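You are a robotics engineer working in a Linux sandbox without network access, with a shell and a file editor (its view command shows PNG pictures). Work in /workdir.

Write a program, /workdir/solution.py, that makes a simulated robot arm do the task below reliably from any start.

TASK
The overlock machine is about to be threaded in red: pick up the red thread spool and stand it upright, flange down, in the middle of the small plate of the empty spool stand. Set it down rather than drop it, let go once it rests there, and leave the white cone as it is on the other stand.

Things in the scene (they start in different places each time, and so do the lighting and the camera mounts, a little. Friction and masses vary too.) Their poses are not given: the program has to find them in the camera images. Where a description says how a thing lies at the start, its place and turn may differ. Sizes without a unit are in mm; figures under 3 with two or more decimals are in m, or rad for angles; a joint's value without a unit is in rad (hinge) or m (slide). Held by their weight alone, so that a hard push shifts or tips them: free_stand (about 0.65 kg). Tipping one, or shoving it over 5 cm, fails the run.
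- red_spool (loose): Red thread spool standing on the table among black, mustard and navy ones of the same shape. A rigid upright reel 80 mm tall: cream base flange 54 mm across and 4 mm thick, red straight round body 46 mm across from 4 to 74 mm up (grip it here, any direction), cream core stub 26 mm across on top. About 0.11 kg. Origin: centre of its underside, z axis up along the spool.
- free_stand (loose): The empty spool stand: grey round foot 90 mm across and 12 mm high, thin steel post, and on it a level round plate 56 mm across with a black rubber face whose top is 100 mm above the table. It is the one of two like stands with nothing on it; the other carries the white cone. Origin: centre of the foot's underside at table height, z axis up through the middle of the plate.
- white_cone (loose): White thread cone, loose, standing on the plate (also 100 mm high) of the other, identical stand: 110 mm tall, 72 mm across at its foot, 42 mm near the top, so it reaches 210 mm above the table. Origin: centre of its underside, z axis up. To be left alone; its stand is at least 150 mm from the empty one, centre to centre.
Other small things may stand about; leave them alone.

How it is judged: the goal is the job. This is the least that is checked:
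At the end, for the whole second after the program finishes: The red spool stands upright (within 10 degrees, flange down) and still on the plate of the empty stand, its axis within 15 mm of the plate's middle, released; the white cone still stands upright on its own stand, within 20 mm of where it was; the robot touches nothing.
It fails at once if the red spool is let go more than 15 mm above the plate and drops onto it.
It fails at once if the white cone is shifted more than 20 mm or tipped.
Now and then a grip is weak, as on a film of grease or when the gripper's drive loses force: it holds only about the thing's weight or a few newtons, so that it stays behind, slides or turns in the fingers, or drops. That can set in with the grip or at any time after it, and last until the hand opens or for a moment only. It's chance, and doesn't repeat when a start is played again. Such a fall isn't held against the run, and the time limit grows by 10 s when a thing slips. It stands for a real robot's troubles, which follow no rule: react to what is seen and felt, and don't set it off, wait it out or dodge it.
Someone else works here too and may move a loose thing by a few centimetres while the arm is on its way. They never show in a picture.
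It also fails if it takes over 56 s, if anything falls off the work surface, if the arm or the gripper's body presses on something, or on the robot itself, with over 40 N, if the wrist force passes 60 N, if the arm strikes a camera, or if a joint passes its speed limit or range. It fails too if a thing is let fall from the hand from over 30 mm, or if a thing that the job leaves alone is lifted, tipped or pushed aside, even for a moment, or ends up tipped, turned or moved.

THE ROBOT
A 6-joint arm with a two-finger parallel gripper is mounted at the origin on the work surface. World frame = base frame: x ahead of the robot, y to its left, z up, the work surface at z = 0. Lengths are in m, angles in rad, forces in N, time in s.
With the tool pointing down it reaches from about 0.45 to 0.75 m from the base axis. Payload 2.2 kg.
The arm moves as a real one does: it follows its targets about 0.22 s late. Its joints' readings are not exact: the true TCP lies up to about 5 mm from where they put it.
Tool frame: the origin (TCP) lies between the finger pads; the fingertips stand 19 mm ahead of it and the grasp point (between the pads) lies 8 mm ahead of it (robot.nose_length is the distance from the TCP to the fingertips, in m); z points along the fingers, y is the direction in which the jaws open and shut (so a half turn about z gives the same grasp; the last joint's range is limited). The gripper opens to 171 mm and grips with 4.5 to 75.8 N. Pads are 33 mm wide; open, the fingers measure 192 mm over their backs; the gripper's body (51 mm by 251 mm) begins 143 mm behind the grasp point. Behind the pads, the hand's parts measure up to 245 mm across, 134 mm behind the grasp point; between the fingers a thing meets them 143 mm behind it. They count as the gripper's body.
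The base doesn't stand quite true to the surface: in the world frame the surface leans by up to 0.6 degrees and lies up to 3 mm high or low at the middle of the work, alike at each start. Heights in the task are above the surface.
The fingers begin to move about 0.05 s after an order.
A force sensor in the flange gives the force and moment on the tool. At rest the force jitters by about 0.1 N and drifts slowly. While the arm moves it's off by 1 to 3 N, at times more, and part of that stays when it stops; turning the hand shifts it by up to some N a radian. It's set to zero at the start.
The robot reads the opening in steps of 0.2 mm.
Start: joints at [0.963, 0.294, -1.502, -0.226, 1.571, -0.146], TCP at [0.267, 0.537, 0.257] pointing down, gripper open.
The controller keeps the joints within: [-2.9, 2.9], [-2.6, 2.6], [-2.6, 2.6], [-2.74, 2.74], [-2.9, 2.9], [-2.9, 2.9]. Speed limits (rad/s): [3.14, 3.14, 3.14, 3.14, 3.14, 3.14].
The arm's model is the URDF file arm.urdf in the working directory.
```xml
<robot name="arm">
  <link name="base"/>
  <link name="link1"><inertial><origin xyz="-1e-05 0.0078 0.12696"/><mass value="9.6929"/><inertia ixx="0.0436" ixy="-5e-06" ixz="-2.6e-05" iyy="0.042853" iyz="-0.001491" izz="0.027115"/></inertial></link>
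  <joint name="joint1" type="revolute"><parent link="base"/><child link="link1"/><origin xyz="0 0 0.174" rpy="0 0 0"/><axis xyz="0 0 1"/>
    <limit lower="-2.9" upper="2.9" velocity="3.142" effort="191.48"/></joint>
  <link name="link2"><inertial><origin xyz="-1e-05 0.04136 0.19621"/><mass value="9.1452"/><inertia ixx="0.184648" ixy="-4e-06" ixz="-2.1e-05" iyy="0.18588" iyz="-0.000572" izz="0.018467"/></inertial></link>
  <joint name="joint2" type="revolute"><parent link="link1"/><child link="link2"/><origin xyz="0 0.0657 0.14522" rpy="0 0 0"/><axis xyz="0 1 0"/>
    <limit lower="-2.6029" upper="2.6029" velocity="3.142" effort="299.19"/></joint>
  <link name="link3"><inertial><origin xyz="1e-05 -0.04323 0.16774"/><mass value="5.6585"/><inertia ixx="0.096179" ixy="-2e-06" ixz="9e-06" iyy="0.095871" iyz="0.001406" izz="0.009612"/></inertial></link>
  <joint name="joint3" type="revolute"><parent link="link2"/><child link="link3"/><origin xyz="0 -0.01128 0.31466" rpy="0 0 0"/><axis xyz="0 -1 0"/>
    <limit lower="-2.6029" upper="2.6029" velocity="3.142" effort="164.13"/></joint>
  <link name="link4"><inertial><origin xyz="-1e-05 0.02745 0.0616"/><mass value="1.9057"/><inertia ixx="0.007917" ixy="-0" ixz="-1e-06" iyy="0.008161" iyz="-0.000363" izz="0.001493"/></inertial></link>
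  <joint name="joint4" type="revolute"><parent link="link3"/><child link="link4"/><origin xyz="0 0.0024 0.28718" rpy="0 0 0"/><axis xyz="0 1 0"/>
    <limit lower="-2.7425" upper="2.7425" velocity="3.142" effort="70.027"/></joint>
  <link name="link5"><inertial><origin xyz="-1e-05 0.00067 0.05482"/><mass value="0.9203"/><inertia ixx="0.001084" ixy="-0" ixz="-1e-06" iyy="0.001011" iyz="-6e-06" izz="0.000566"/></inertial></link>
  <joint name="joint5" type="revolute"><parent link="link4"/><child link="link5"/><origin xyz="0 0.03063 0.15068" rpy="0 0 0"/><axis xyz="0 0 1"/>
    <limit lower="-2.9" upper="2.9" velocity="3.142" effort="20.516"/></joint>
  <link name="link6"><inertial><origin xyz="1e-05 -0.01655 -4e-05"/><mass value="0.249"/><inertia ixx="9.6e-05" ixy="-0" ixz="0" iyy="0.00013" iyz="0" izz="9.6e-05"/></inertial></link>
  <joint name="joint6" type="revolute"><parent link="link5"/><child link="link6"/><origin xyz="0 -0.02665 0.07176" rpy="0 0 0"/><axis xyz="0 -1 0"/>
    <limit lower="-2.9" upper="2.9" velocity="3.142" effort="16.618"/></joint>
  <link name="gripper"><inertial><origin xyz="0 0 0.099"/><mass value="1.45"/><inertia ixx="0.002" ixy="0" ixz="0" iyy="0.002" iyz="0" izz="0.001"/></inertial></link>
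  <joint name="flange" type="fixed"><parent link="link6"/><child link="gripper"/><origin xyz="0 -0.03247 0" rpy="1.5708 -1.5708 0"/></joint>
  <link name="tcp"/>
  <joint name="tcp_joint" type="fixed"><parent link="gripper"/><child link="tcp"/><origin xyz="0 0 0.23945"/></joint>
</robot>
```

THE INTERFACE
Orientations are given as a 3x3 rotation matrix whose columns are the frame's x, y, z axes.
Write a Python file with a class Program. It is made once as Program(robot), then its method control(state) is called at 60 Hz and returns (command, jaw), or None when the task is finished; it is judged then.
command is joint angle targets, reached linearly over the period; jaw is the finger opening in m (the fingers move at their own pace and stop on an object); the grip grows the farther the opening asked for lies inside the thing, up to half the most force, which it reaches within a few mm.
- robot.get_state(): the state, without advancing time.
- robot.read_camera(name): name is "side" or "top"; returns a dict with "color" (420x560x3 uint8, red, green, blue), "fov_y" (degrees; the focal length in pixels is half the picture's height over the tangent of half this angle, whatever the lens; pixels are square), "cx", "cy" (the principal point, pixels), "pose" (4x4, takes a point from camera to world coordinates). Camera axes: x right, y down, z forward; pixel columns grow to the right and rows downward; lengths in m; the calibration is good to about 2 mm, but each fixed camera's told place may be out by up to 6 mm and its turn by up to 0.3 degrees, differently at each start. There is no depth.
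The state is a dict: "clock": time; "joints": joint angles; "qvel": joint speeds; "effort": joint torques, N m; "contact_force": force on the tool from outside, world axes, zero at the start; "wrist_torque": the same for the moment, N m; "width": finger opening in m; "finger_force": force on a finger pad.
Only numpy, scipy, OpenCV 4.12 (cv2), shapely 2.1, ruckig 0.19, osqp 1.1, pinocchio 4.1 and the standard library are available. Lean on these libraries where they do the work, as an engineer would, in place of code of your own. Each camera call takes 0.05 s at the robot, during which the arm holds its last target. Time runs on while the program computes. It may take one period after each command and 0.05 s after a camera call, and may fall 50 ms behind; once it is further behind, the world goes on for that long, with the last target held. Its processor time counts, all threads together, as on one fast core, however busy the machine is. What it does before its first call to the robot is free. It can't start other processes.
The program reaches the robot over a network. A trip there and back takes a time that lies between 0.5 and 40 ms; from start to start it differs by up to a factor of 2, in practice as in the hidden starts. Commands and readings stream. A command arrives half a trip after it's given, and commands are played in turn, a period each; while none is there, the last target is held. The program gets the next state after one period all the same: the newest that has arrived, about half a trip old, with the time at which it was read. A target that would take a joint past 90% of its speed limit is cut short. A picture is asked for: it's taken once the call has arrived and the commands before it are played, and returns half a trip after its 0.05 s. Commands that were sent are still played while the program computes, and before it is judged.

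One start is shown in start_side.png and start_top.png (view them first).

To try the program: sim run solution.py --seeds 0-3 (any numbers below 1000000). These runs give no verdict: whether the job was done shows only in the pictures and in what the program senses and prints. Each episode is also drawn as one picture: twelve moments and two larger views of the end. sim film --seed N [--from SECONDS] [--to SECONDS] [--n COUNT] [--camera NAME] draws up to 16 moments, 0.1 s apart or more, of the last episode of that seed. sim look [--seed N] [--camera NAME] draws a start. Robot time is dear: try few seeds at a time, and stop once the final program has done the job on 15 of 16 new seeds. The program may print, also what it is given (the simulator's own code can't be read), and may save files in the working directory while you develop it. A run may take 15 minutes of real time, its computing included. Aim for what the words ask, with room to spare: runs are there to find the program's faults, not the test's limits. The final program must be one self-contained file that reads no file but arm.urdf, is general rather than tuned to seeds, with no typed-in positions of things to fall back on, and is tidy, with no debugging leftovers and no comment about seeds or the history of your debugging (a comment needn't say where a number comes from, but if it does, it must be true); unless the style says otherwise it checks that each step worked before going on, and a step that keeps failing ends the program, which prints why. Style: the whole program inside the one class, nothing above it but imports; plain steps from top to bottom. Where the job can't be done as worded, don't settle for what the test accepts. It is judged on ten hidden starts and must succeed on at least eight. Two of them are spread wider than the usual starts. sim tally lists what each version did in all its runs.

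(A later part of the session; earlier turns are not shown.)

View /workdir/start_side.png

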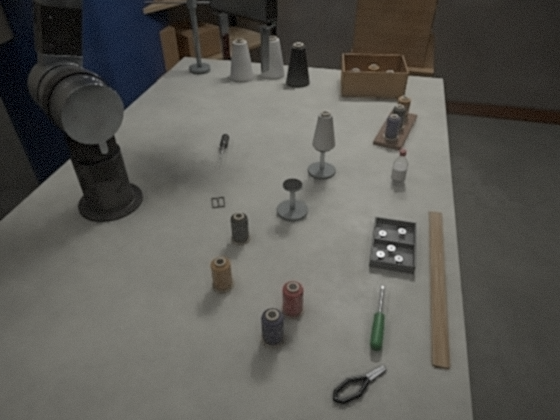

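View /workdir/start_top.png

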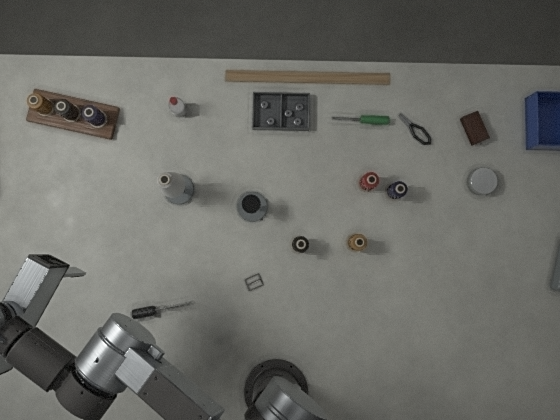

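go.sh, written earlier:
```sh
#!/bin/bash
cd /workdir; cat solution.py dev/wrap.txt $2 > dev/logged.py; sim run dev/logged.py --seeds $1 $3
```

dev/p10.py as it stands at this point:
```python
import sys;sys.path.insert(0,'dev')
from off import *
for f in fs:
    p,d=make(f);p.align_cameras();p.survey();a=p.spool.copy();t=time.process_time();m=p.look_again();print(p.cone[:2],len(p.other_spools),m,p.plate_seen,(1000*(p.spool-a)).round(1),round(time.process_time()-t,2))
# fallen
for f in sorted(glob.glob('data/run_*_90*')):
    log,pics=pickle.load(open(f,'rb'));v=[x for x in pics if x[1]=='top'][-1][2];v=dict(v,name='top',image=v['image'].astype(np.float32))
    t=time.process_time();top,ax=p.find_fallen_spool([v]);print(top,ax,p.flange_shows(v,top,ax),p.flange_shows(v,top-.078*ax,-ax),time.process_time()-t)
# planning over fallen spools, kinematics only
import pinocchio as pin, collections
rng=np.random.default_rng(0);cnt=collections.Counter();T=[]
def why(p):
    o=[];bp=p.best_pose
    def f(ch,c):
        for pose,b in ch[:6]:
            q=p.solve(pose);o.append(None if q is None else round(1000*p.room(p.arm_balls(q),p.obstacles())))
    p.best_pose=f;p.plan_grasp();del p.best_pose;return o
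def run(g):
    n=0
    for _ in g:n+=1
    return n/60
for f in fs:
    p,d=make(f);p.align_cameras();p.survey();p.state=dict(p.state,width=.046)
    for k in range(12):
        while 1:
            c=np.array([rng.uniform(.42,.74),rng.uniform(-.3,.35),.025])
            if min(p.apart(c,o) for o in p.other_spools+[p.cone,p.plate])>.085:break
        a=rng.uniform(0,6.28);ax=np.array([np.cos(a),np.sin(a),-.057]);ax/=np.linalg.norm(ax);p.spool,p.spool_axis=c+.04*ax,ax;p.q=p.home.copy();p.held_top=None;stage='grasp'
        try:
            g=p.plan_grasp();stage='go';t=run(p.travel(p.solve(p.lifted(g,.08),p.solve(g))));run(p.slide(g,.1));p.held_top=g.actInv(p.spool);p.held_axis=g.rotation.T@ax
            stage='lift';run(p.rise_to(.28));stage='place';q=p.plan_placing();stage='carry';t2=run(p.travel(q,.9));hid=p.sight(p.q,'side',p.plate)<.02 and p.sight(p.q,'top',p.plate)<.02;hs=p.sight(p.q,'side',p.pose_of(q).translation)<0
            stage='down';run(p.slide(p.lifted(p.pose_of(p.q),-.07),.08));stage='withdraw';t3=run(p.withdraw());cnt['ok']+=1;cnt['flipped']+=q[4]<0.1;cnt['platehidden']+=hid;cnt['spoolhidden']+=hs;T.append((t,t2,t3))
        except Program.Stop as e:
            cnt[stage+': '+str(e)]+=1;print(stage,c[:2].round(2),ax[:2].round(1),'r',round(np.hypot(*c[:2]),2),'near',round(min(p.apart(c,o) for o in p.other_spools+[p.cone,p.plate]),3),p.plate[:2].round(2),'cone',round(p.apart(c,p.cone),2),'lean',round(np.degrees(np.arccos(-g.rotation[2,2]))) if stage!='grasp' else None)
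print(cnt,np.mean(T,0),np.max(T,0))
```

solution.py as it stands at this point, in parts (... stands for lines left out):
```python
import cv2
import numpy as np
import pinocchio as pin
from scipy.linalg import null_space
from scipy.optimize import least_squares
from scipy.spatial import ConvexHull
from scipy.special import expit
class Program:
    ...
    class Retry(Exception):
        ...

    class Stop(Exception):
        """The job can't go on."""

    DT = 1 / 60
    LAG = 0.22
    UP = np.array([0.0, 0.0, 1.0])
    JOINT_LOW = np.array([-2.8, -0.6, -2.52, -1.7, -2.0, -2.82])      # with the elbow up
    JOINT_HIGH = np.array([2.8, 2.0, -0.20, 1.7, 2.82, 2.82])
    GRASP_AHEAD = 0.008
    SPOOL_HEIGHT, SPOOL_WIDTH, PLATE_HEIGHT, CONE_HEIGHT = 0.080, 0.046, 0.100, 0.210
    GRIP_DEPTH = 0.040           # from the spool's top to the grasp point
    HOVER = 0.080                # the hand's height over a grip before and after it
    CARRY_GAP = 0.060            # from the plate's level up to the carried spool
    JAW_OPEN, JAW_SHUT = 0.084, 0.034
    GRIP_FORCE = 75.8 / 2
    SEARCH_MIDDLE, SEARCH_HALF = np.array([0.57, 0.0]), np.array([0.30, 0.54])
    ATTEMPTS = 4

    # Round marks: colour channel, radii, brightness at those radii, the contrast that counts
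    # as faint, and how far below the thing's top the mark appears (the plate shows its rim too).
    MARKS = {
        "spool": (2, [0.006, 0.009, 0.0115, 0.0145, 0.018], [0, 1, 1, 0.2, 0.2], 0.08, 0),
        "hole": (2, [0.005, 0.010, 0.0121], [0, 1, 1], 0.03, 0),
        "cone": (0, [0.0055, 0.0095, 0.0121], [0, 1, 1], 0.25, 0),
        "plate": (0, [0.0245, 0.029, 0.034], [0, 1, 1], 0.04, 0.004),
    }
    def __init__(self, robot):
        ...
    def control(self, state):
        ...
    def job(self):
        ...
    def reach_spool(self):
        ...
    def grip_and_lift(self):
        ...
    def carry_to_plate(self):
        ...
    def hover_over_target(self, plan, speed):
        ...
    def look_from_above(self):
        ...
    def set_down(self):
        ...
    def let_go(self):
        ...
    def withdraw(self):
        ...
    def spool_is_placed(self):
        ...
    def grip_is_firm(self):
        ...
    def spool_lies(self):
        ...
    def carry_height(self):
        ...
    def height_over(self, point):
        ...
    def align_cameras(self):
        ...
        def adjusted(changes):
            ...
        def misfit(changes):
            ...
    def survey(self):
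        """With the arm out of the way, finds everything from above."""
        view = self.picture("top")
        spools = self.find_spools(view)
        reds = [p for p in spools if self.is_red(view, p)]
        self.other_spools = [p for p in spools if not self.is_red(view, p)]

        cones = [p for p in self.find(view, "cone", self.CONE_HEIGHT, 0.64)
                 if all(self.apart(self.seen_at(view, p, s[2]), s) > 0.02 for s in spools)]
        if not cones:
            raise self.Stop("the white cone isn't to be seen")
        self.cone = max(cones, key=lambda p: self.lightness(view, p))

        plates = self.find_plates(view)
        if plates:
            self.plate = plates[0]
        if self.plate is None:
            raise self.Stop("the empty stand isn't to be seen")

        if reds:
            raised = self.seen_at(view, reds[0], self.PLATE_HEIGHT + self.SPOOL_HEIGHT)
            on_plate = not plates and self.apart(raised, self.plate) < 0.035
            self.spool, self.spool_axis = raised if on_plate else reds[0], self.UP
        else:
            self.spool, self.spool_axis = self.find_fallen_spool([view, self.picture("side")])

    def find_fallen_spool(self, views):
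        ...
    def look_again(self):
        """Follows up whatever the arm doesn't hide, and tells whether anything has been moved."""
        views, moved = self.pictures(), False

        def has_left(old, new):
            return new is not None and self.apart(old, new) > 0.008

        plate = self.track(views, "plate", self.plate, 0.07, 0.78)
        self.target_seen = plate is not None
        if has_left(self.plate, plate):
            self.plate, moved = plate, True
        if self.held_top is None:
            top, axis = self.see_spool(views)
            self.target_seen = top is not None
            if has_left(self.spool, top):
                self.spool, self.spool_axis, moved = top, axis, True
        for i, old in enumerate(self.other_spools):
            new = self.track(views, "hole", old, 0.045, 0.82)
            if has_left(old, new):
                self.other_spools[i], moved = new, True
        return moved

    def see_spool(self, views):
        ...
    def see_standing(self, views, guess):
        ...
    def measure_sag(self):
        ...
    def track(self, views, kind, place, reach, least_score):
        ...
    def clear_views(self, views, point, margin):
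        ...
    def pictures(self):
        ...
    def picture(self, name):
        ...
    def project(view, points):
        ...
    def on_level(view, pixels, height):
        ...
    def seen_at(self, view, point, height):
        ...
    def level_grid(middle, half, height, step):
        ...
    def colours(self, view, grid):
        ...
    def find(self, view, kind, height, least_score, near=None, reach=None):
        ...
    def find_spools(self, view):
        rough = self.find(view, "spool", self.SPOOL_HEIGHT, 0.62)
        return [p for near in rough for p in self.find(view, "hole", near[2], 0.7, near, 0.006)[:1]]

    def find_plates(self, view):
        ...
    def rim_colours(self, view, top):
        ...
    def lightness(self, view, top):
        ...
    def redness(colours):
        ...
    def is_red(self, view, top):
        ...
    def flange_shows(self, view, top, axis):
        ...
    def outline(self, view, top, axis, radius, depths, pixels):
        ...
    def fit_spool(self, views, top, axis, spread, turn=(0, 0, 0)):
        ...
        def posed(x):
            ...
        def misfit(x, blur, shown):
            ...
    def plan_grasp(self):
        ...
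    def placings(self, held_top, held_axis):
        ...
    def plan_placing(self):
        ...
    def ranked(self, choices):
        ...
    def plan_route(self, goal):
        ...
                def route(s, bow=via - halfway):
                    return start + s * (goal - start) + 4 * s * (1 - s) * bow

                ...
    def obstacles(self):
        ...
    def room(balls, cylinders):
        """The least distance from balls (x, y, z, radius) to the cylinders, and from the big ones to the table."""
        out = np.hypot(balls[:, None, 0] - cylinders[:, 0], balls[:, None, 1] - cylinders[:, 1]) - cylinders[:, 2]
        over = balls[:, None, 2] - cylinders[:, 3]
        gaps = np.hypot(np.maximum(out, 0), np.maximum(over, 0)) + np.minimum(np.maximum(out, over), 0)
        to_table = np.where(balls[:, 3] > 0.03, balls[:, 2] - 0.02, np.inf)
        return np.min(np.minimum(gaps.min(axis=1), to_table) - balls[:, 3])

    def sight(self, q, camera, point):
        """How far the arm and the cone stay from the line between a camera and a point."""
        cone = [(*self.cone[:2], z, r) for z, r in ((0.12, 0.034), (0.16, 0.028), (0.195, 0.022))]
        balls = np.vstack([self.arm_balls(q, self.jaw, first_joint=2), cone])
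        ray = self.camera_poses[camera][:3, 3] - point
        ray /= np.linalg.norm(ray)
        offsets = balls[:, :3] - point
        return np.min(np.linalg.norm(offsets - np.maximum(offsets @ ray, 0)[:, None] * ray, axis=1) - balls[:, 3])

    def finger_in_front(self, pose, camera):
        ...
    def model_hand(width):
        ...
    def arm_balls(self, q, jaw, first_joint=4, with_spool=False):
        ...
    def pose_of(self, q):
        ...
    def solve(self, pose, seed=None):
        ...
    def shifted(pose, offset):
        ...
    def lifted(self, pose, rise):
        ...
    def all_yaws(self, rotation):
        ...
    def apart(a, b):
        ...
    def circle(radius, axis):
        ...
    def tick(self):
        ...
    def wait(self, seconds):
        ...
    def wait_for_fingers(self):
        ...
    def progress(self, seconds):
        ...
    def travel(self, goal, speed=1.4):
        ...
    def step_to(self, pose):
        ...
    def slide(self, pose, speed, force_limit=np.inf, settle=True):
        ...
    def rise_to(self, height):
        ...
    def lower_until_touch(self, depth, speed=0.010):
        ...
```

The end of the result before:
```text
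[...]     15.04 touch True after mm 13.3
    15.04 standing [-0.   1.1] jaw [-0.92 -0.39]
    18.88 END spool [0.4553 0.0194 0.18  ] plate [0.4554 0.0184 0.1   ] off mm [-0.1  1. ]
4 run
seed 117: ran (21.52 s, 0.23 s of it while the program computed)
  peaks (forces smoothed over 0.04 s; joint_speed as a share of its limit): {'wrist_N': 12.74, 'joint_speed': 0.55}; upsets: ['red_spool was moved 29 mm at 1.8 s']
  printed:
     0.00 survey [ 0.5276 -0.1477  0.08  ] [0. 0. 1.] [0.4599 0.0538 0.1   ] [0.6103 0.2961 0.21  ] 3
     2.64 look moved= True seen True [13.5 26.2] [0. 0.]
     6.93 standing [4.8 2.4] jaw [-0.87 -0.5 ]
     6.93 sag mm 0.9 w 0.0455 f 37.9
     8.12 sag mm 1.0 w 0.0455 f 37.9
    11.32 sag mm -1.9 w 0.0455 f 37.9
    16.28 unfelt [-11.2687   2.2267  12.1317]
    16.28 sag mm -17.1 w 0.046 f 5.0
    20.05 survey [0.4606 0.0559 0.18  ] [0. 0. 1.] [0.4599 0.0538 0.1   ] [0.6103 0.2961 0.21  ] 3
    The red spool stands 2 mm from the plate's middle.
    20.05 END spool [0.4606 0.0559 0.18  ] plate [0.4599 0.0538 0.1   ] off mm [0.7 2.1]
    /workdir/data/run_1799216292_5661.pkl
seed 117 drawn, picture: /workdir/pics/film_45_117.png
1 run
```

```bash
cd /workdir; python3 - <<'E'
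s=open('solution.py').read()
s=s.replace("-0.6, -2.52,","-0.6, -2.56,").replace("np.array([0.30, 0.54])","np.array([0.30, 0.58])")
s=s.replace("return start + s * (goal - start) + 4 * s * (1 - s) * bow","return np.clip(start + s * (goal - start) + 4 * s * (1 - s) * bow, self.JOINT_LOW, self.JOINT_HIGH)")
s=s.replace('''        for i, old in enumerate(self.other_spools):
            new = self.track(views, "hole", old, 0.045, 0.82)
            if has_left(old, new):
                self.other_spools[i], moved = new, True
''','''            for i, old in enumerate(self.other_spools):
                new = self.track(views, "hole", old, 0.045, 0.82)
                if has_left(old, new):
                    self.other_spools[i], moved = new, True
''')
s=s.replace('''        cones = [p for p in self.find(view, "cone", self.CONE_HEIGHT, 0.64)
                 if all(''','''        cones = [p for p in self.find(view, "cone", self.CONE_HEIGHT, 0.64)
                 if self.sight(self.q, "top", p, past_cone=False) > 0
                 and all(''')
s=s.replace('''    def sight(self, q, camera, point):''','''    def sight(self, q, camera, point, past_cone=True):''')
s=s.replace('''        cone = [(*self.cone[:2], z, r) for z, r in ((0.12, 0.034), (0.16, 0.028), (0.195, 0.022))]
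        balls = np.vstack([self.arm_balls(q, self.jaw, first_joint=2), cone])
''','''        balls = self.arm_balls(q, self.jaw, first_joint=2)
        if past_cone:
            cone = [(*self.cone[:2], z, r) for z, r in ((0.12, 0.034), (0.16, 0.028), (0.195, 0.022))]
            balls = np.vstack([balls, cone])
''')
open('solution.py','w').write(s)
s=open('dev/p10.py').read()
s=s.replace("p.plate_seen","p.target_seen").replace("g=p.plan_grasp();stage='go';t=run(p.travel(p.solve(p.lifted(g,.08),p.solve(g))));","h=p.plan_grasp();g=p.lifted(p.pose_of(h),-.08);stage='go';t=run(p.travel(h));p.jaw=p.JAW_SHUT;").replace("p.held_top=None;","p.held_top=None;p.jaw=p.JAW_OPEN;")
open('dev/p10.py','w').write(s)
E
python3 dev/p10.py | grep -v "^grasp"
cat > dev/drop2.txt <<'E'
    n=0
    def meddle(s,r):
        if s.phase().startswith("carry_to_plate/hover") or s.n: s.n+=1
        if not hasattr(s,"k"): s.k=int(s.spool[0]*1e3)%5*22+20
        if s.k<s.n<s.k+20: return r[0],0.052
        return r
    def hover_over_target(s,plan,speed):
        if s.held_top is not None and s.n: s.plate=s.plate+np.array([.025,-.02,0])
        yield from Base.hover_over_target(s,plan,speed)
E
dev/go.sh 120-125 dev/drop2.txt | grep -v "/workdir/data\|The red"
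```

```text
[0.5022 0.1682] 4 False True [0. 0. 0.] 0.12
[0.5776 0.3466] 4 False True [0. 0. 0.] 0.09
[0.4868 0.0999] 4 False True [0. 0. 0.] 0.1
[0.574  0.3737] 4 False True [0. 0. 0.] 0.12
[0.5023 0.1065] 4 False True [0. 0. 0.] 0.11
[0.6126 0.3526] 4 False True [0. 0. 0.] 0.11
[0.5596 0.3577] 4 False True [0. 0. 0.] 0.1
[0.5252 0.1467] 4 False True [0. 0. 0.] 0.1
[0.6079 0.2993] 4 False True [0. 0. 0.] 0.11
[0.5636 0.3326] 4 False True [0. 0. 0.] 0.12
[0.5379 0.0788] 4 False True [0. 0. 0.] 0.11
[0.5283 0.3377] 4 False True [0. 0. 0.] 0.11
[0.6716 0.1008 0.0223] [ 0.9172  0.3934 -0.0631] 7.1553297 3.3405979 0.13933885899999954
[0.6877 0.0705 0.0227] [ 0.3156  0.9473 -0.0546] 5.763117 3.1428406 0.08182112899999971
[0.621  0.063  0.0227] [ 0.8688  0.492  -0.0561] 6.537121 3.441805 0.08721204800000137
[ 0.708  -0.1178  0.0227] [-0.9499  0.3065 -0.061 ] 5.2106113 3.5944507 0.16281324199999858
carry [0.66 0.15] [ 0.9 -0.5] r 0.68 near 0.116 [0.61 0.25] cone 0.14 lean 25
Counter({'ok': 129, 'platehidden': np.int64(26), 'flipped': np.int64(25), 'spoolhidden': np.int64(18), 'grasp: there is no way to grip the spool and stand it on the plate': 14, 'carry: there is no clear way for the arm': 1}) [2.2683 2.9373 3.8275] [4.7    5.1167 4.55  ]
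seed 120: ran (21.09 s, 0.23 s of it while the program computed)
  peaks (forces smoothed over 0.04 s; joint_speed as a share of its limit): {'wrist_N': 24.63, 'joint_speed': 0.64}
  printed:
     0.00 survey [ 0.6242 -0.1226  0.08  ] [0. 0. 1.] [0.6025 0.1619 0.1   ] [0.6082 0.2946 0.21  ] 4
     5.28 standing [-0.2 -0.5] jaw [-0.98 -0.17]
     5.28 sag mm -2.9 w 0.0455 f 37.9
     6.44 sag mm -2.8 w 0.0455 f 37.9
     9.64 sag mm -5.4 w 0.0455 f 37.9
    13.45 touch True after mm 4.1
    13.45 standing [-1.1  2.8] jaw [-0.99 -0.13]
    16.18 touch True after mm 4.1
    16.18 standing [ 0.8 -2.4] jaw [-0.99 -0.13]
    19.66 survey [0.6036 0.1633 0.18  ] [0. 0. 1.] [0.6025 0.1619 0.1   ] [0.6084 0.2945 0.21  ] 4
    19.66 END spool [0.6036 0.1633 0.18  ] plate [0.6025 0.1619 0.1   ] off mm [1.1 1.4]
seed 121: ran (20.07 s, 0.28 s of it while the program computed)
  peaks (forces smoothed over 0.04 s; joint_speed as a share of its limit): {'wrist_N': 21.52, 'joint_speed': 0.51}; upsets: ['red_spool was moved 15 mm at 1.9 s']
  printed:
     0.00 survey [ 0.4442 -0.1486  0.08  ] [0. 0. 1.] [0.5568 0.0096 0.1   ] [0.5582 0.3287 0.21  ] 4
     2.73 look moved= True seen True [10.5 10.5] [0. 0.]
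     7.02 standing [ 0.4 -0.1] jaw [-0.94 -0.34]
     7.02 sag mm -1.4 w 0.0455 f 37.9
     8.17 sag mm -1.1 w 0.0455 f 37.9
    11.34 sag mm 1.8 w 0.0455 f 37.9
    15.16 touch True after mm 4.1
    15.16 standing [0.2 2.5] jaw [-0.97 -0.23]
    18.62 survey [0.5578 0.0136 0.18  ] [0. 0. 1.] [0.5568 0.0096 0.1   ] [0.5582 0.3287 0.21  ] 4
    18.62 END spool [0.5578 0.0136 0.18  ] plate [0.5568 0.0096 0.1   ] off mm [1.  4.1]
seed 122: ran (22.56 s, 0.25 s of it while the program computed)
  peaks (forces smoothed over 0.04 s; joint_speed as a share of its limit): {'wrist_N': 22.07, 'joint_speed': 0.63}; upsets: ['red_spool was moved 25 mm at 1.6 s']
  printed:
     0.00 survey [0.5098 0.0474 0.08  ] [0. 0. 1.] [0.6026 0.1653 0.1   ] [0.5771 0.3303 0.21  ] 4
     2.18 look moved= True seen True [ -2.8 -25.8] [0. 0.]
     6.47 standing [0.4 0.4] jaw [-0.98 -0.17]
     6.47 sag mm -0.4 w 0.0455 f 37.9
     7.66 sag mm 0.7 w 0.0455 f 37.9
    10.88 sag mm -0.5 w 0.0455 f 37.9
    14.77 touch True after mm 4.6
    14.77 standing [1.9 4.3] jaw [-0.98 -0.18]
    17.50 touch True after mm 4.0
    17.50 standing [ 0.5 -0.5] jaw [-0.98 -0.18]
    21.07 survey [0.6026 0.1669 0.18  ] [0. 0. 1.] [0.6026 0.1653 0.1   ] [0.5772 0.3303 0.21  ] 4
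    21.07 END spool [0.6026 0.1669 0.18  ] plate [0.6026 0.1653 0.1   ] off mm [-0.   1.5]
seed 123: ran (48.36 s, 0.53 s of it while the program computed)
  peaks (forces smoothed over 0.04 s; joint_speed as a share of its limit): {'wrist_N': 10.93, 'joint_speed': 0.66}; upsets: ['red_spool was moved 18 mm at 2.0 s']
  printed:
     0.00 survey [ 0.4795 -0.2604  0.08  ] [0. 0. 1.] [0.6155 0.2725 0.1   ] [0.4634 0.0453 0.21  ] 4
     2.99 look moved= True seen True [16.  -7.9] [0. 0.]
     7.28 standing [4.8 1.5] jaw [-0.94 -0.34]
     7.28 sag mm -3.9 w 0.0455 f 37.9
     8.45 sag mm -2.7 w 0.0455 f 37.9
    16.23 survey [0.6374 0.4235 0.0247] [ 0.219   0.9746 -0.0467] [0.6155 0.2724 0.1   ] [0.4634 0.0453 0.21  ] 4
    Attempt failed: the spool slipped out of the fingers
    21.65 sag mm -2.8 w 0.0455 f 37.8
    22.82 sag mm -0.9 w 0.0455 f 37.8
    28.14 look moved= False seen False [0. 0.] [0. 0.]
    30.41 look moved= True seen True [0. 0.] [-25.1  20. ]
    32.79 look moved= False seen False [0. 0.] [0. 0.]
    32.79 sag mm None w 0.0455 f 37.8
    39.57 touch True after mm 54.8
    39.57 standing [2.8 9.3] jaw [0.98 0.17]
    42.35 touch True after mm 4.0
    42.35 standing [ 0.1 -0.2] jaw [0.98 0.17]
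    46.82 survey [0.6162 0.2717 0.18  ] [0. 0. 1.] [0.6154 0.2725 0.1   ] [0.4634 0.0453 0.21  ] 4
    46.82 END spool [0.6162 0.2717 0.18  ] plate [0.6154 0.2725 0.1   ] off mm [ 0.8 -0.7]
seed 124: ran (43.53 s, 0.45 s of it while the program computed)
  peaks (forces smoothed over 0.04 s; joint_speed as a share of its limit): {'wrist_N': 10.14, 'joint_speed': 0.65}
  printed:
     0.00 survey [ 0.6829 -0.0653  0.08  ] [0. 0. 1.] [0.6191 0.2896 0.1   ] [0.4717 0.104  0.21  ] 4
     5.12 standing [6.5 1.7] jaw [-0.98 -0.17]
     5.12 sag mm -4.0 w 0.0455 f 37.9
     6.29 sag mm 1.6 w 0.0455 f 37.9
     9.66 sag mm None w 0.046 f 0.0
    13.57 survey [0.6112 0.4235 0.0223] [-0.0483  0.9968 -0.0636] [0.6191 0.2893 0.1   ] [0.4717 0.104  0.21  ] 4
    Attempt failed: the spool slipped out of the fingers
    18.94 sag mm -6.9 w 0.0455 f 37.8
    20.11 sag mm -7.9 w 0.0455 f 37.8
    24.04 look moved= False seen False [0. 0.] [0. 0.]
    26.58 look moved= True seen True [0. 0.] [-25.1  20.2]
    28.07 look moved= False seen False [0. 0.] [0. 0.]
    28.07 sag mm None w 0.0455 f 37.8
    34.94 touch True after mm 55.8
    34.94 standing [5.6 6.6] jaw [0.94 0.34]
    37.70 touch True after mm 4.3
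    37.70 standing [-0.1 -0. ] jaw [0.94 0.34]
    41.98 survey [0.6186 0.2894 0.18  ] [0. 0. 1.] [0.619  0.2895 0.1   ] [0.4719 0.104  0.21  ] 4
    41.98 END spool [0.6186 0.2894 0.18  ] plate [0.619  0.2895 0.1   ] off mm [-0.4 -0.1]
seed 125: ran (38.3 s, 0.48 s of it while the program computed)
  peaks (forces smoothed over 0.04 s; joint_speed as a share of its limit): {'wrist_N': 8.55, 'joint_speed': 0.64}; upsets: ['red_spool was moved 32 mm at 1.9 s']
  printed:
     0.00 survey [ 0.4513 -0.1317  0.08  ] [0. 0. 1.] [0.5508 0.0075 0.1   ] [0.5395 0.3814 0.21  ] 4
     2.72 look moved= True seen True [27.4 17. ] [0. 0.]
     7.08 standing [1.5 0.9] jaw [-0.87 -0.5 ]
     7.08 sag mm -2.1 w 0.0455 f 37.9
     8.28 sag mm -0.7 w 0.0455 f 37.9
    14.79 survey [ 0.4862 -0.1096  0.0239] [-0.4898 -0.8691 -0.0689] [0.5507 0.0075 0.1   ] [0.5395 0.3814 0.21  ] 4
    Attempt failed: the spool slipped out of the fingers
    20.67 sag mm None w 0.0455 f 37.9
    21.87 sag mm None w 0.0455 f 37.9
    27.00 look moved= True seen True [0. 0.] [-24.6  19.6]
    28.52 sag mm -5.6 w 0.0455 f 37.9
    32.73 touch True after mm 12.8
    32.73 standing [0.3 1.1] jaw [-0.98 -0.17]
    36.78 survey [0.5519 0.0083 0.18  ] [0. 0. 1.] [0.5511 0.0071 0.1   ] [0.5395 0.3814 0.21  ] 4
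    36.78 END spool [0.5519 0.0083 0.18  ] plate [0.5511 0.0071 0.1   ] off mm [0.8 1.2]
seed 120 drawn, picture: /workdir/pics/film_51_120.png
seed 121 drawn, picture: /workdir/pics/film_51_121.png
seed 122 drawn, picture: /workdir/pics/film_51_122.png
seed 123 drawn, picture: /workdir/pics/film_51_123.png
seed 124 drawn, picture: /workdir/pics/film_51_124.png
seed 125 drawn, picture: /workdir/pics/film_51_125.png
6 run
```

View /workdir/pics/film_51_124.png

View /workdir/pics/film_51_125.png

```bash
cd /workdir; python3 - <<'E'
s=open('solution.py').read()
s=s.replace('''        rough = self.find(view, "spool", self.SPOOL_HEIGHT, 0.62)
''','''        rough = [p for p in self.find(view, "spool", self.SPOOL_HEIGHT, 0.62) if np.hypot(*p[:2]) < self.REACH]
''').replace("    ATTEMPTS = 4\n","    REACH = 0.86\n    ATTEMPTS = 4\n")
open('solution.py','w').write(s)
E
python3 dev/p10.py | head -12; sed -n 1,330p solution.py; awk 'length>120' solution.py
```

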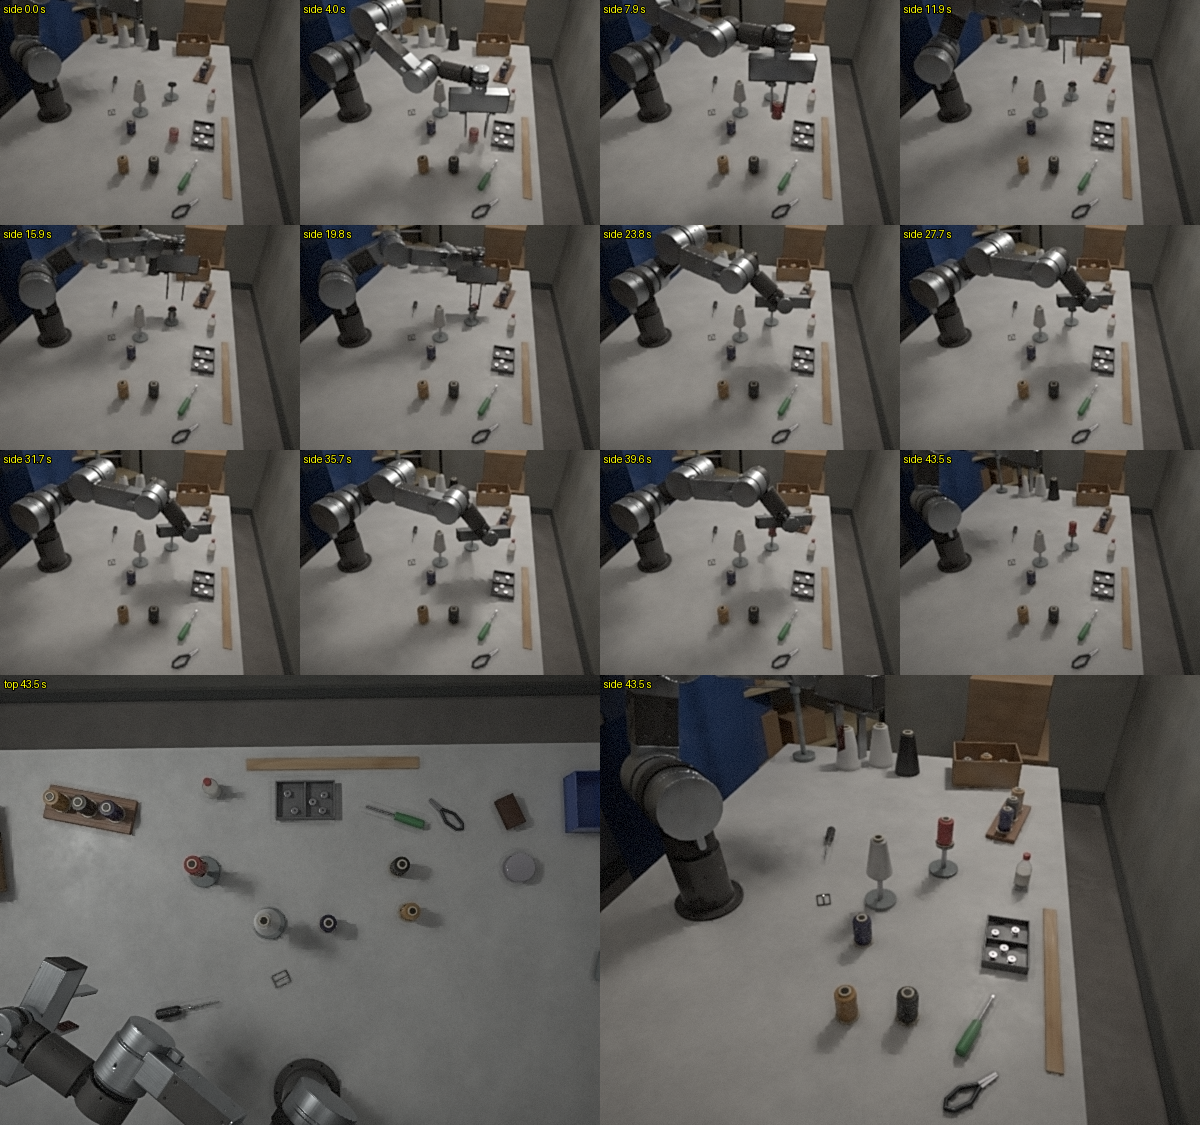

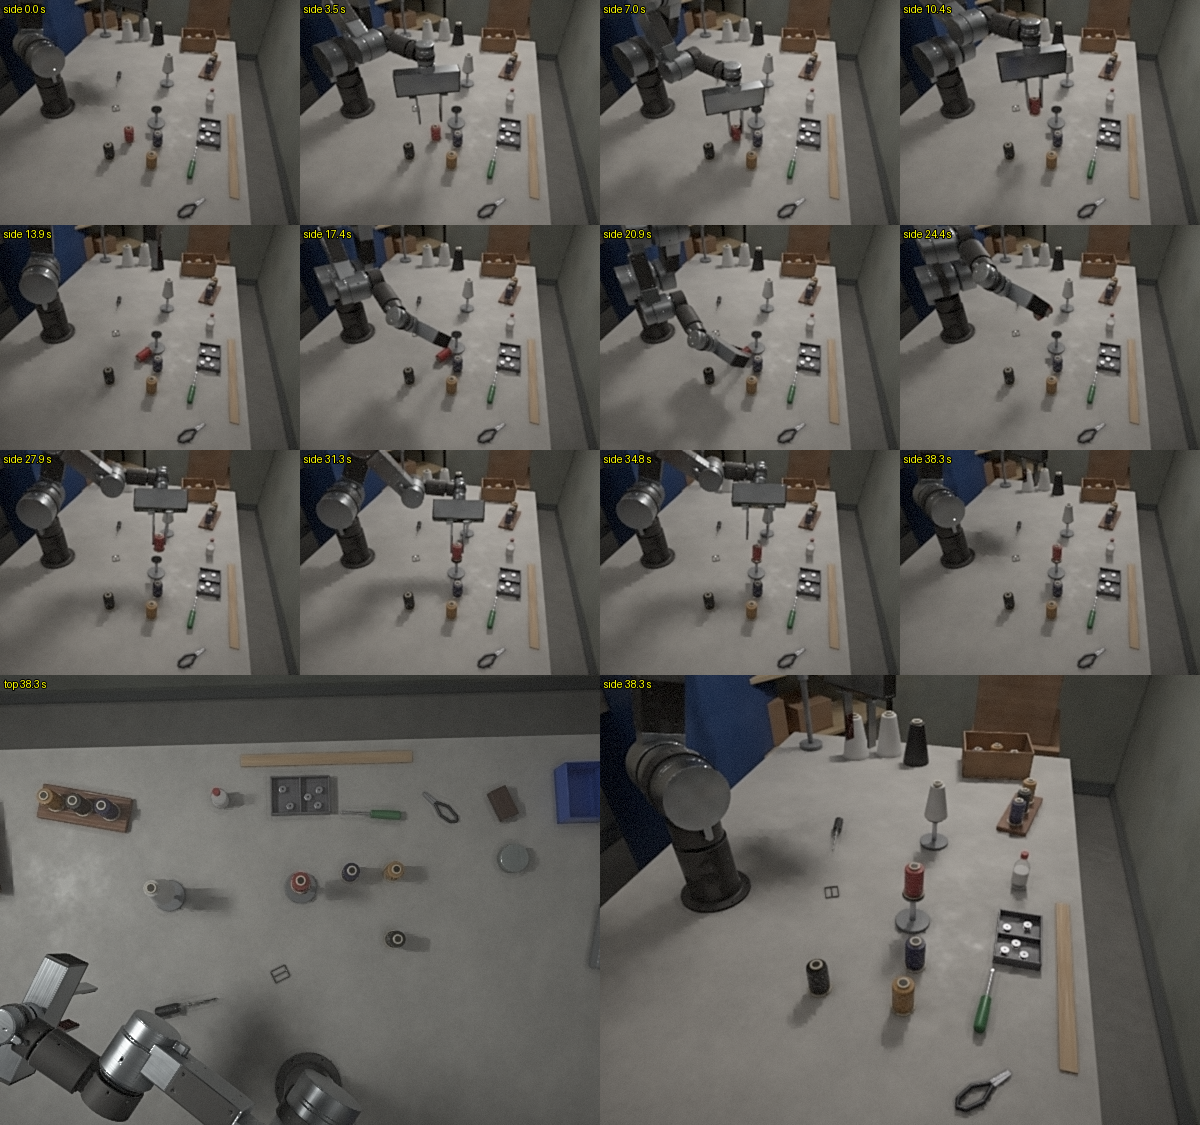

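```text
[0.5022 0.1682] 3 False True [0. 0. 0.] 0.1
[0.5776 0.3466] 3 False True [0. 0. 0.] 0.09
[0.4868 0.0999] 3 False True [0. 0. 0.] 0.09
[0.574  0.3737] 3 False True [0. 0. 0.] 0.09
[0.5023 0.1065] 3 False True [0. 0. 0.] 0.09
[0.6126 0.3526] 3 False True [0. 0. 0.] 0.08
[0.5596 0.3577] 3 False True [0. 0. 0.] 0.08
[0.5252 0.1467] 3 False True [0. 0. 0.] 0.12
[0.6079 0.2993] 3 False True [0. 0. 0.] 0.08
[0.5636 0.3326] 3 False True [0. 0. 0.] 0.09
[0.5379 0.0788] 3 False True [0. 0. 0.] 0.1
[0.5283 0.3377] 3 False True [0. 0. 0.] 0.08
import cv2
import numpy as np
import pinocchio as pin
from scipy.linalg import null_space
from scipy.optimize import least_squares
from scipy.spatial import ConvexHull
from scipy.special import expit


class Program:
    """Stands the red spool on the plate of the empty stand.

    The steps are generators: each `yield` lets one control period pass.
    Hand poses are those of the grasp point. A thing's place is the middle of its top,
    and the spool's axis points from its flange to its top.
    """

    class Retry(Exception):
        """A step didn't work, and the hand can be opened: clear the view and start afresh."""

    class Stop(Exception):
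        """The job can't go on."""

    DT = 1 / 60
    LAG = 0.22
    UP = np.array([0.0, 0.0, 1.0])
    JOINT_LOW = np.array([-2.8, -0.6, -2.56, -1.7, -2.0, -2.82])      # with the elbow up
    JOINT_HIGH = np.array([2.8, 2.0, -0.20, 1.7, 2.82, 2.82])
    GRASP_AHEAD = 0.008
    SPOOL_HEIGHT, SPOOL_WIDTH, PLATE_HEIGHT, CONE_HEIGHT = 0.080, 0.046, 0.100, 0.210
    GRIP_DEPTH = 0.040           # from the spool's top to the grasp point
    HOVER = 0.080                # the hand's height over a grip before and after it
    CARRY_GAP = 0.060            # from the plate's level up to the carried spool
    JAW_OPEN, JAW_SHUT = 0.084, 0.034
    GRIP_FORCE = 75.8 / 2
    SEARCH_MIDDLE, SEARCH_HALF = np.array([0.57, 0.0]), np.array([0.30, 0.58])
    REACH = 0.86
    ATTEMPTS = 4

    # Round marks: colour channel, radii, brightness at those radii, the contrast that counts
    # as faint, and how far below the thing's top the mark appears (the plate shows its rim too).
    MARKS = {
        "spool": (2, [0.006, 0.009, 0.0115, 0.0145, 0.018], [0, 1, 1, 0.2, 0.2], 0.08, 0),
        "hole": (2, [0.005, 0.010, 0.0121], [0, 1, 1], 0.03, 0),
        "cone": (0, [0.0055, 0.0095, 0.0121], [0, 1, 1], 0.25, 0),
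        "plate": (0, [0.0245, 0.029, 0.034], [0, 1, 1], 0.04, 0.004),
    }

    def __init__(self, robot):
        self.robot = robot
        self.model = pin.buildModelFromUrdf("arm.urdf")
        tcp = self.model.frames[self.model.getFrameId("tcp")]
        grasp = tcp.placement * pin.SE3(np.eye(3), self.GRASP_AHEAD * self.UP)
        self.frame = self.model.addFrame(pin.Frame("grasp", tcp.parentJoint, grasp, pin.FrameType.OP_FRAME))
        self.data = self.model.createData()
        self.hand_balls = {jaw: self.model_hand(width) for jaw, width in
                           ((self.JAW_OPEN, self.JAW_OPEN), (self.JAW_SHUT, self.SPOOL_WIDTH))}
        self.camera_poses = {}
        self.spool = self.spool_axis = self.plate = self.cone = None
        self.other_spools = []
        self.target_seen = False
        self.held_top = self.held_axis = None      # of the held spool, in the hand's frame
        self.force = np.zeros(3)
        self.steps = self.job()

    def control(self, state):
        self.state = state
        self.force = 0.6 * self.force + 0.4 * np.asarray(state["contact_force"])
        try:
            next(self.steps)
        except StopIteration:
            return None
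        except self.Stop as reason:
            print("Stopped:", reason)
            return None
        return self.q.copy(), self.jaw

    # ---------------------------------------------------------------- the job

    def job(self):
        self.home = np.array(self.state["joints"])
        self.q, self.jaw = self.home.copy(), self.JAW_OPEN
        self.align_cameras()
        self.survey()
        for _ in range(self.ATTEMPTS):
            try:
                yield from self.reach_spool()
                yield from self.grip_and_lift()
                yield from self.carry_to_plate()
                yield from self.set_down()
                trouble = "the spool isn't in the middle of the plate"
            except self.Retry as reason:
                trouble = reason
            yield from self.withdraw()
            self.survey()
            if self.spool_is_placed():
                print(f"The red spool stands {1000 * self.apart(self.spool, self.plate):.0f} mm from the plate's middle.")
                return
            print("Attempt failed:", trouble)
        raise self.Stop(f"{self.ATTEMPTS} attempts failed")

    def reach_spool(self):
        """Puts the open fingers round the spool."""
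        for _ in range(3):
            yield from self.hover_over_target(self.plan_grasp, speed=1.4)
            hover = self.pose_of(self.q)
            if (yield from self.slide(self.lifted(hover, -self.HOVER), 0.10, force_limit=7)):
                raise self.Retry("the hand met something on its way down")
            if not self.look_again():
                return
            yield from self.slide(hover, 0.20)
        raise self.Retry("things keep moving")

    def grip_and_lift(self):
        """Grips the spool and lifts it a little. If the grip proves weak, puts it back and grips anew."""
        grasp, lift = self.pose_of(self.q), 0.022
        for _ in range(4):
            self.jaw = self.JAW_SHUT
            yield from self.wait_for_fingers()
            if abs(self.state["width"] - self.SPOOL_WIDTH) > 0.004:
                raise self.Retry("the fingers didn't close on the spool's body")
            top, _ = self.see_spool(self.pictures())       # the closing fingers may have shifted it
            self.held_top = grasp.actInv(self.spool if top is None else top)
            self.held_axis = grasp.rotation.T @ self.spool_axis

            before = self.measure_sag()
            yield from self.slide(self.lifted(grasp, lift), 0.08)
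            after = self.measure_sag()
            slid = 0 if before is None or after is None else np.clip(after - before, 0, lift)
            if slid < 0.008 and self.grip_is_firm():
                return

            print("The grip is weak; gripping anew.")
            yield from self.slide(self.lifted(grasp, slid), 0.04, force_limit=4)
            yield from self.let_go()
            if (yield from self.slide(grasp, 0.06, force_limit=7)):
                raise self.Retry("the hand met something on its way down")
        raise self.Retry("the grip stays weak")

    def carry_to_plate(self):
        room_to_turn = 0.08 if self.spool_lies() else 0
        yield from self.rise_to(self.carry_height() + room_to_turn)
        self.look_again()
        yield from self.hover_over_target(self.plan_placing, speed=0.9)

    def hover_over_target(self, plan, speed):
        """Goes over the spool or, holding it, over the plate, and follows if things are moved meanwhile."""
        seen_from_above = False
        for _ in range(5):
            yield from self.travel(plan(), speed)
            if self.look_again():
                continue
            if self.target_seen or seen_from_above:
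                return
            yield from self.look_from_above()
            seen_from_above = True
        raise self.Stop("things keep moving")

    def look_from_above(self):
        """Swings the arm out of the top camera's way to see a target that the side camera can't."""
        target = self.spool if self.held_top is None else self.plate
        yield from self.rise_to(self.carry_height() + 0.08)
        swings = [self.q + [angle, 0, 0, 0, 0, 0] for angle in (-0.3, 0.3, -0.45, 0.45, -0.6)]
        yield from self.travel(next((q for q in swings if self.sight(q, "top", target) > 0.06), swings[-1]))
        self.look_again()
        if not self.target_seen and self.held_top is None:
            raise self.Retry("the spool isn't where it was")
        if not self.target_seen:
            raise self.Stop("the empty stand isn't to be seen")

    def set_down(self):
        """Lowers the spool until it rests in the middle of the plate."""
        resting = self.plate + self.SPOOL_HEIGHT * self.UP
        sag = self.measure_sag()
        if sag is not None:
            self.held_top = self.held_top - sag * self.held_axis
            yield from self.slide(self.lifted(self.pose_of(self.q), 0.013 - self.height_over(resting)),
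                                  0.08, force_limit=5)
        for corrections_left in (2, 1, 0):
            if not (yield from self.lower_until_touch(max(self.height_over(resting), 0) + 0.014)):
                # In a weak grip the spool comes to rest unfelt, and the fingers slide down past it.
                sag = self.measure_sag()
                rests = not self.grip_is_firm() if sag is None else abs(self.height_over(resting) - sag) < 0.008
                if not rests:
                    raise self.Stop("the spool doesn't come to rest on the plate")
                return
            top = self.see_standing(self.pictures(), resting)
            if top is None or self.apart(top, resting) < 0.003 or not corrections_left:
                return
            self.held_top = self.pose_of(self.q).actInv(top)
            clear = self.lifted(self.pose_of(self.q), 0.004)
            yield from self.slide(clear, 0.04, settle=False)
            yield from self.slide(self.shifted(clear, resting - top), 0.04)

    def let_go(self):
        self.held_top = self.held_axis = None
        self.jaw = self.JAW_OPEN
        yield from self.wait_for_fingers()

    def withdraw(self):
        yield from self.let_go()
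        yield from self.rise_to(self.carry_height() + 0.02)
        yield from self.travel(self.home)

    def spool_is_placed(self):
        time_to_improve = self.state["clock"] < 32
        on_plate = self.spool[2] > self.PLATE_HEIGHT + self.SPOOL_HEIGHT / 2
        return on_plate and self.apart(self.spool, self.plate) < (0.006 if time_to_improve else 0.011)

    def grip_is_firm(self):
        return self.state["finger_force"] > 0.85 * self.GRIP_FORCE

    def spool_lies(self):
        return self.spool_axis[2] < 0.7

    def carry_height(self):
        return self.PLATE_HEIGHT + self.CARRY_GAP + self.SPOOL_HEIGHT - self.GRIP_DEPTH

    def height_over(self, point):
        """How far the held spool's top is above a point."""
        return self.pose_of(self.q).act(self.held_top)[2] - point[2]

    # ---------------------------------------------------------------- what is where

    def align_cameras(self):
        """Adjusts the cameras' poses and the table's lean, within their tolerances, until both
        cameras agree on the marks they see. Seen heights then count from the table."""
        views = self.pictures()
        marks = [("hole", p) for p in self.find_spools(views[0])]
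        marks += [("plate", p) for p in self.find_plates(views[0])[:1]]
        pairs = np.array([(p, twin) for kind, p in marks
                          for twin in self.find(views[1], kind, p[2], 0.78, p, 0.035)[:1]]).reshape(-1, 2, 3)
        pixels = [self.project(view, pairs[:, i]) for i, view in enumerate(views)]
        pivot = np.append(self.SEARCH_MIDDLE, 0)

        def adjusted(changes):
            lean, rise = pin.exp3(0.005 * np.append(changes[12:14], 0)), 0.002 * changes[14]
            for view, change in zip(views, changes[:12].reshape(2, 6)):
                turn = lean @ pin.exp3(0.002 * change[3:]) @ view["pose"][:3, :3]
                eye = lean @ (view["pose"][:3, 3] + 0.0025 * change[:3] - pivot) + pivot + rise * self.UP
                yield dict(view, pose=pin.SE3(turn, eye).homogeneous)

        def misfit(changes):
            top, side = (self.on_level(view, uv, pairs[:, 0, 2]) for view, uv in zip(adjusted(changes), pixels))
            return np.concatenate([(top - side)[:, :2].ravel() / 0.0008, changes])

        best = least_squares(misfit, np.zeros(15), loss="soft_l1", f_scale=2).x
        self.camera_poses = {view["name"]: view["pose"] for view in adjusted(best)}

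    def survey(self):
        """With the arm out of the way, finds everything from above."""
        view = self.picture("top")
        spools = self.find_spools(view)
        reds = [p for p in spools if self.is_red(view, p)]
        self.other_spools = [p for p in spools if not self.is_red(view, p)]

        cones = [p for p in self.find(view, "cone", self.CONE_HEIGHT, 0.64)
                 if self.sight(self.q, "top", p, past_cone=False) > 0
                 and all(self.apart(self.seen_at(view, p, s[2]), s) > 0.02 for s in spools)]
        if not cones:
            raise self.Stop("the white cone isn't to be seen")
        self.cone = max(cones, key=lambda p: self.lightness(view, p))

        plates = self.find_plates(view)
        if plates:
            self.plate = plates[0]
        if self.plate is None:
            raise self.Stop("the empty stand isn't to be seen")

        if reds:
            raised = self.seen_at(view, reds[0], self.PLATE_HEIGHT + self.SPOOL_HEIGHT)
            on_plate = not plates and self.apart(raised, self.plate) < 0.035
            self.spool, self.spool_axis = raised if on_plate else reds[0], self.UP
        else:
            self.spool, self.spool_axis = self.find_fallen_spool([view, self.picture("side")])

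    def find_fallen_spool(self, views):
        grid = self.level_grid(self.SEARCH_MIDDLE, self.SEARCH_HALF, 0.025, 0.004)
        red = self.redness(self.colours(views[0], grid))
        smooth = cv2.GaussianBlur(red, (0, 0), 3)
        peak = np.unravel_index(smooth.argmax(), smooth.shape)
        blob = grid[(red > smooth.max() / 2) & (np.linalg.norm(grid - grid[peak], axis=-1) < 0.06)]
        if len(blob) < 60:
            raise self.Stop("the red spool isn't to be seen")
        middle, along = blob.mean(axis=0), np.linalg.eigh(np.cov(blob.T))[1][:, -1]

        fits = []
        for axis in (along - 0.057 * self.UP, -along - 0.057 * self.UP):      # the flange props up its end
            axis = axis / np.linalg.norm(axis)
            fits.append(self.fit_spool(views, middle + 0.039 * axis, axis, (0.01, 0.01, 0.002), (0.02, 0.02, 0.5)))
        if any(fit is None for fit in fits):
            raise self.Stop("the red spool isn't to be seen")
        return max(fits, key=lambda fit: self.flange_shows(views[0], *fit))

    def look_again(self):
        """Follows up whatever the arm doesn't hide, and tells whether anything has been moved."""
        views, moved = self.pictures(), False

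        def has_left(old, new):
            return new is not None and self.apart(old, new) > 0.008

        plate = self.track(views, "plate", self.plate, 0.07, 0.78)
        self.target_seen = plate is not None
        if has_left(self.plate, plate):
            self.plate, moved = plate, True
        if self.held_top is None:
            top, axis = self.see_spool(views)
            self.target_seen = top is not None
            if has_left(self.spool, top):
                self.spool, self.spool_axis, moved = top, axis, True
            for i, old in enumerate(self.other_spools):
                new = self.track(views, "hole", old, 0.045, 0.82)
                if has_left(old, new):
                    self.other_spools[i], moved = new, True
        return moved

    def see_spool(self, views):
        """The top (None if unseen) and axis of the red spool where it waits to be gripped."""
        if not self.spool_lies():
            return self.see_standing(views, self.spool), self.UP
        clear = self.clear_views(views, self.spool - self.GRIP_DEPTH * self.spool_axis, 0.02)
        fit = self.fit_spool(clear, self.spool, self.spool_axis, (0.015, 0.015, 0), (0, 0, 0.1))
        return fit or (None, self.spool_axis)

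    def see_standing(self, views, guess):
        """The top of the red spool, upright at a known height: by its hole if that shows, else by its
        outline. The outline of a partly hidden spool is good only for telling that it's far off."""
        fit = self.fit_spool(self.clear_views(views, guess, 0.003), guess, self.UP, (0.02, 0.02, 0))
        if fit is None:
            return None
                print(f"The red spool stands {1000 * self.apart(self.spool, self.plate):.0f} mm from the plate's middle.")
```

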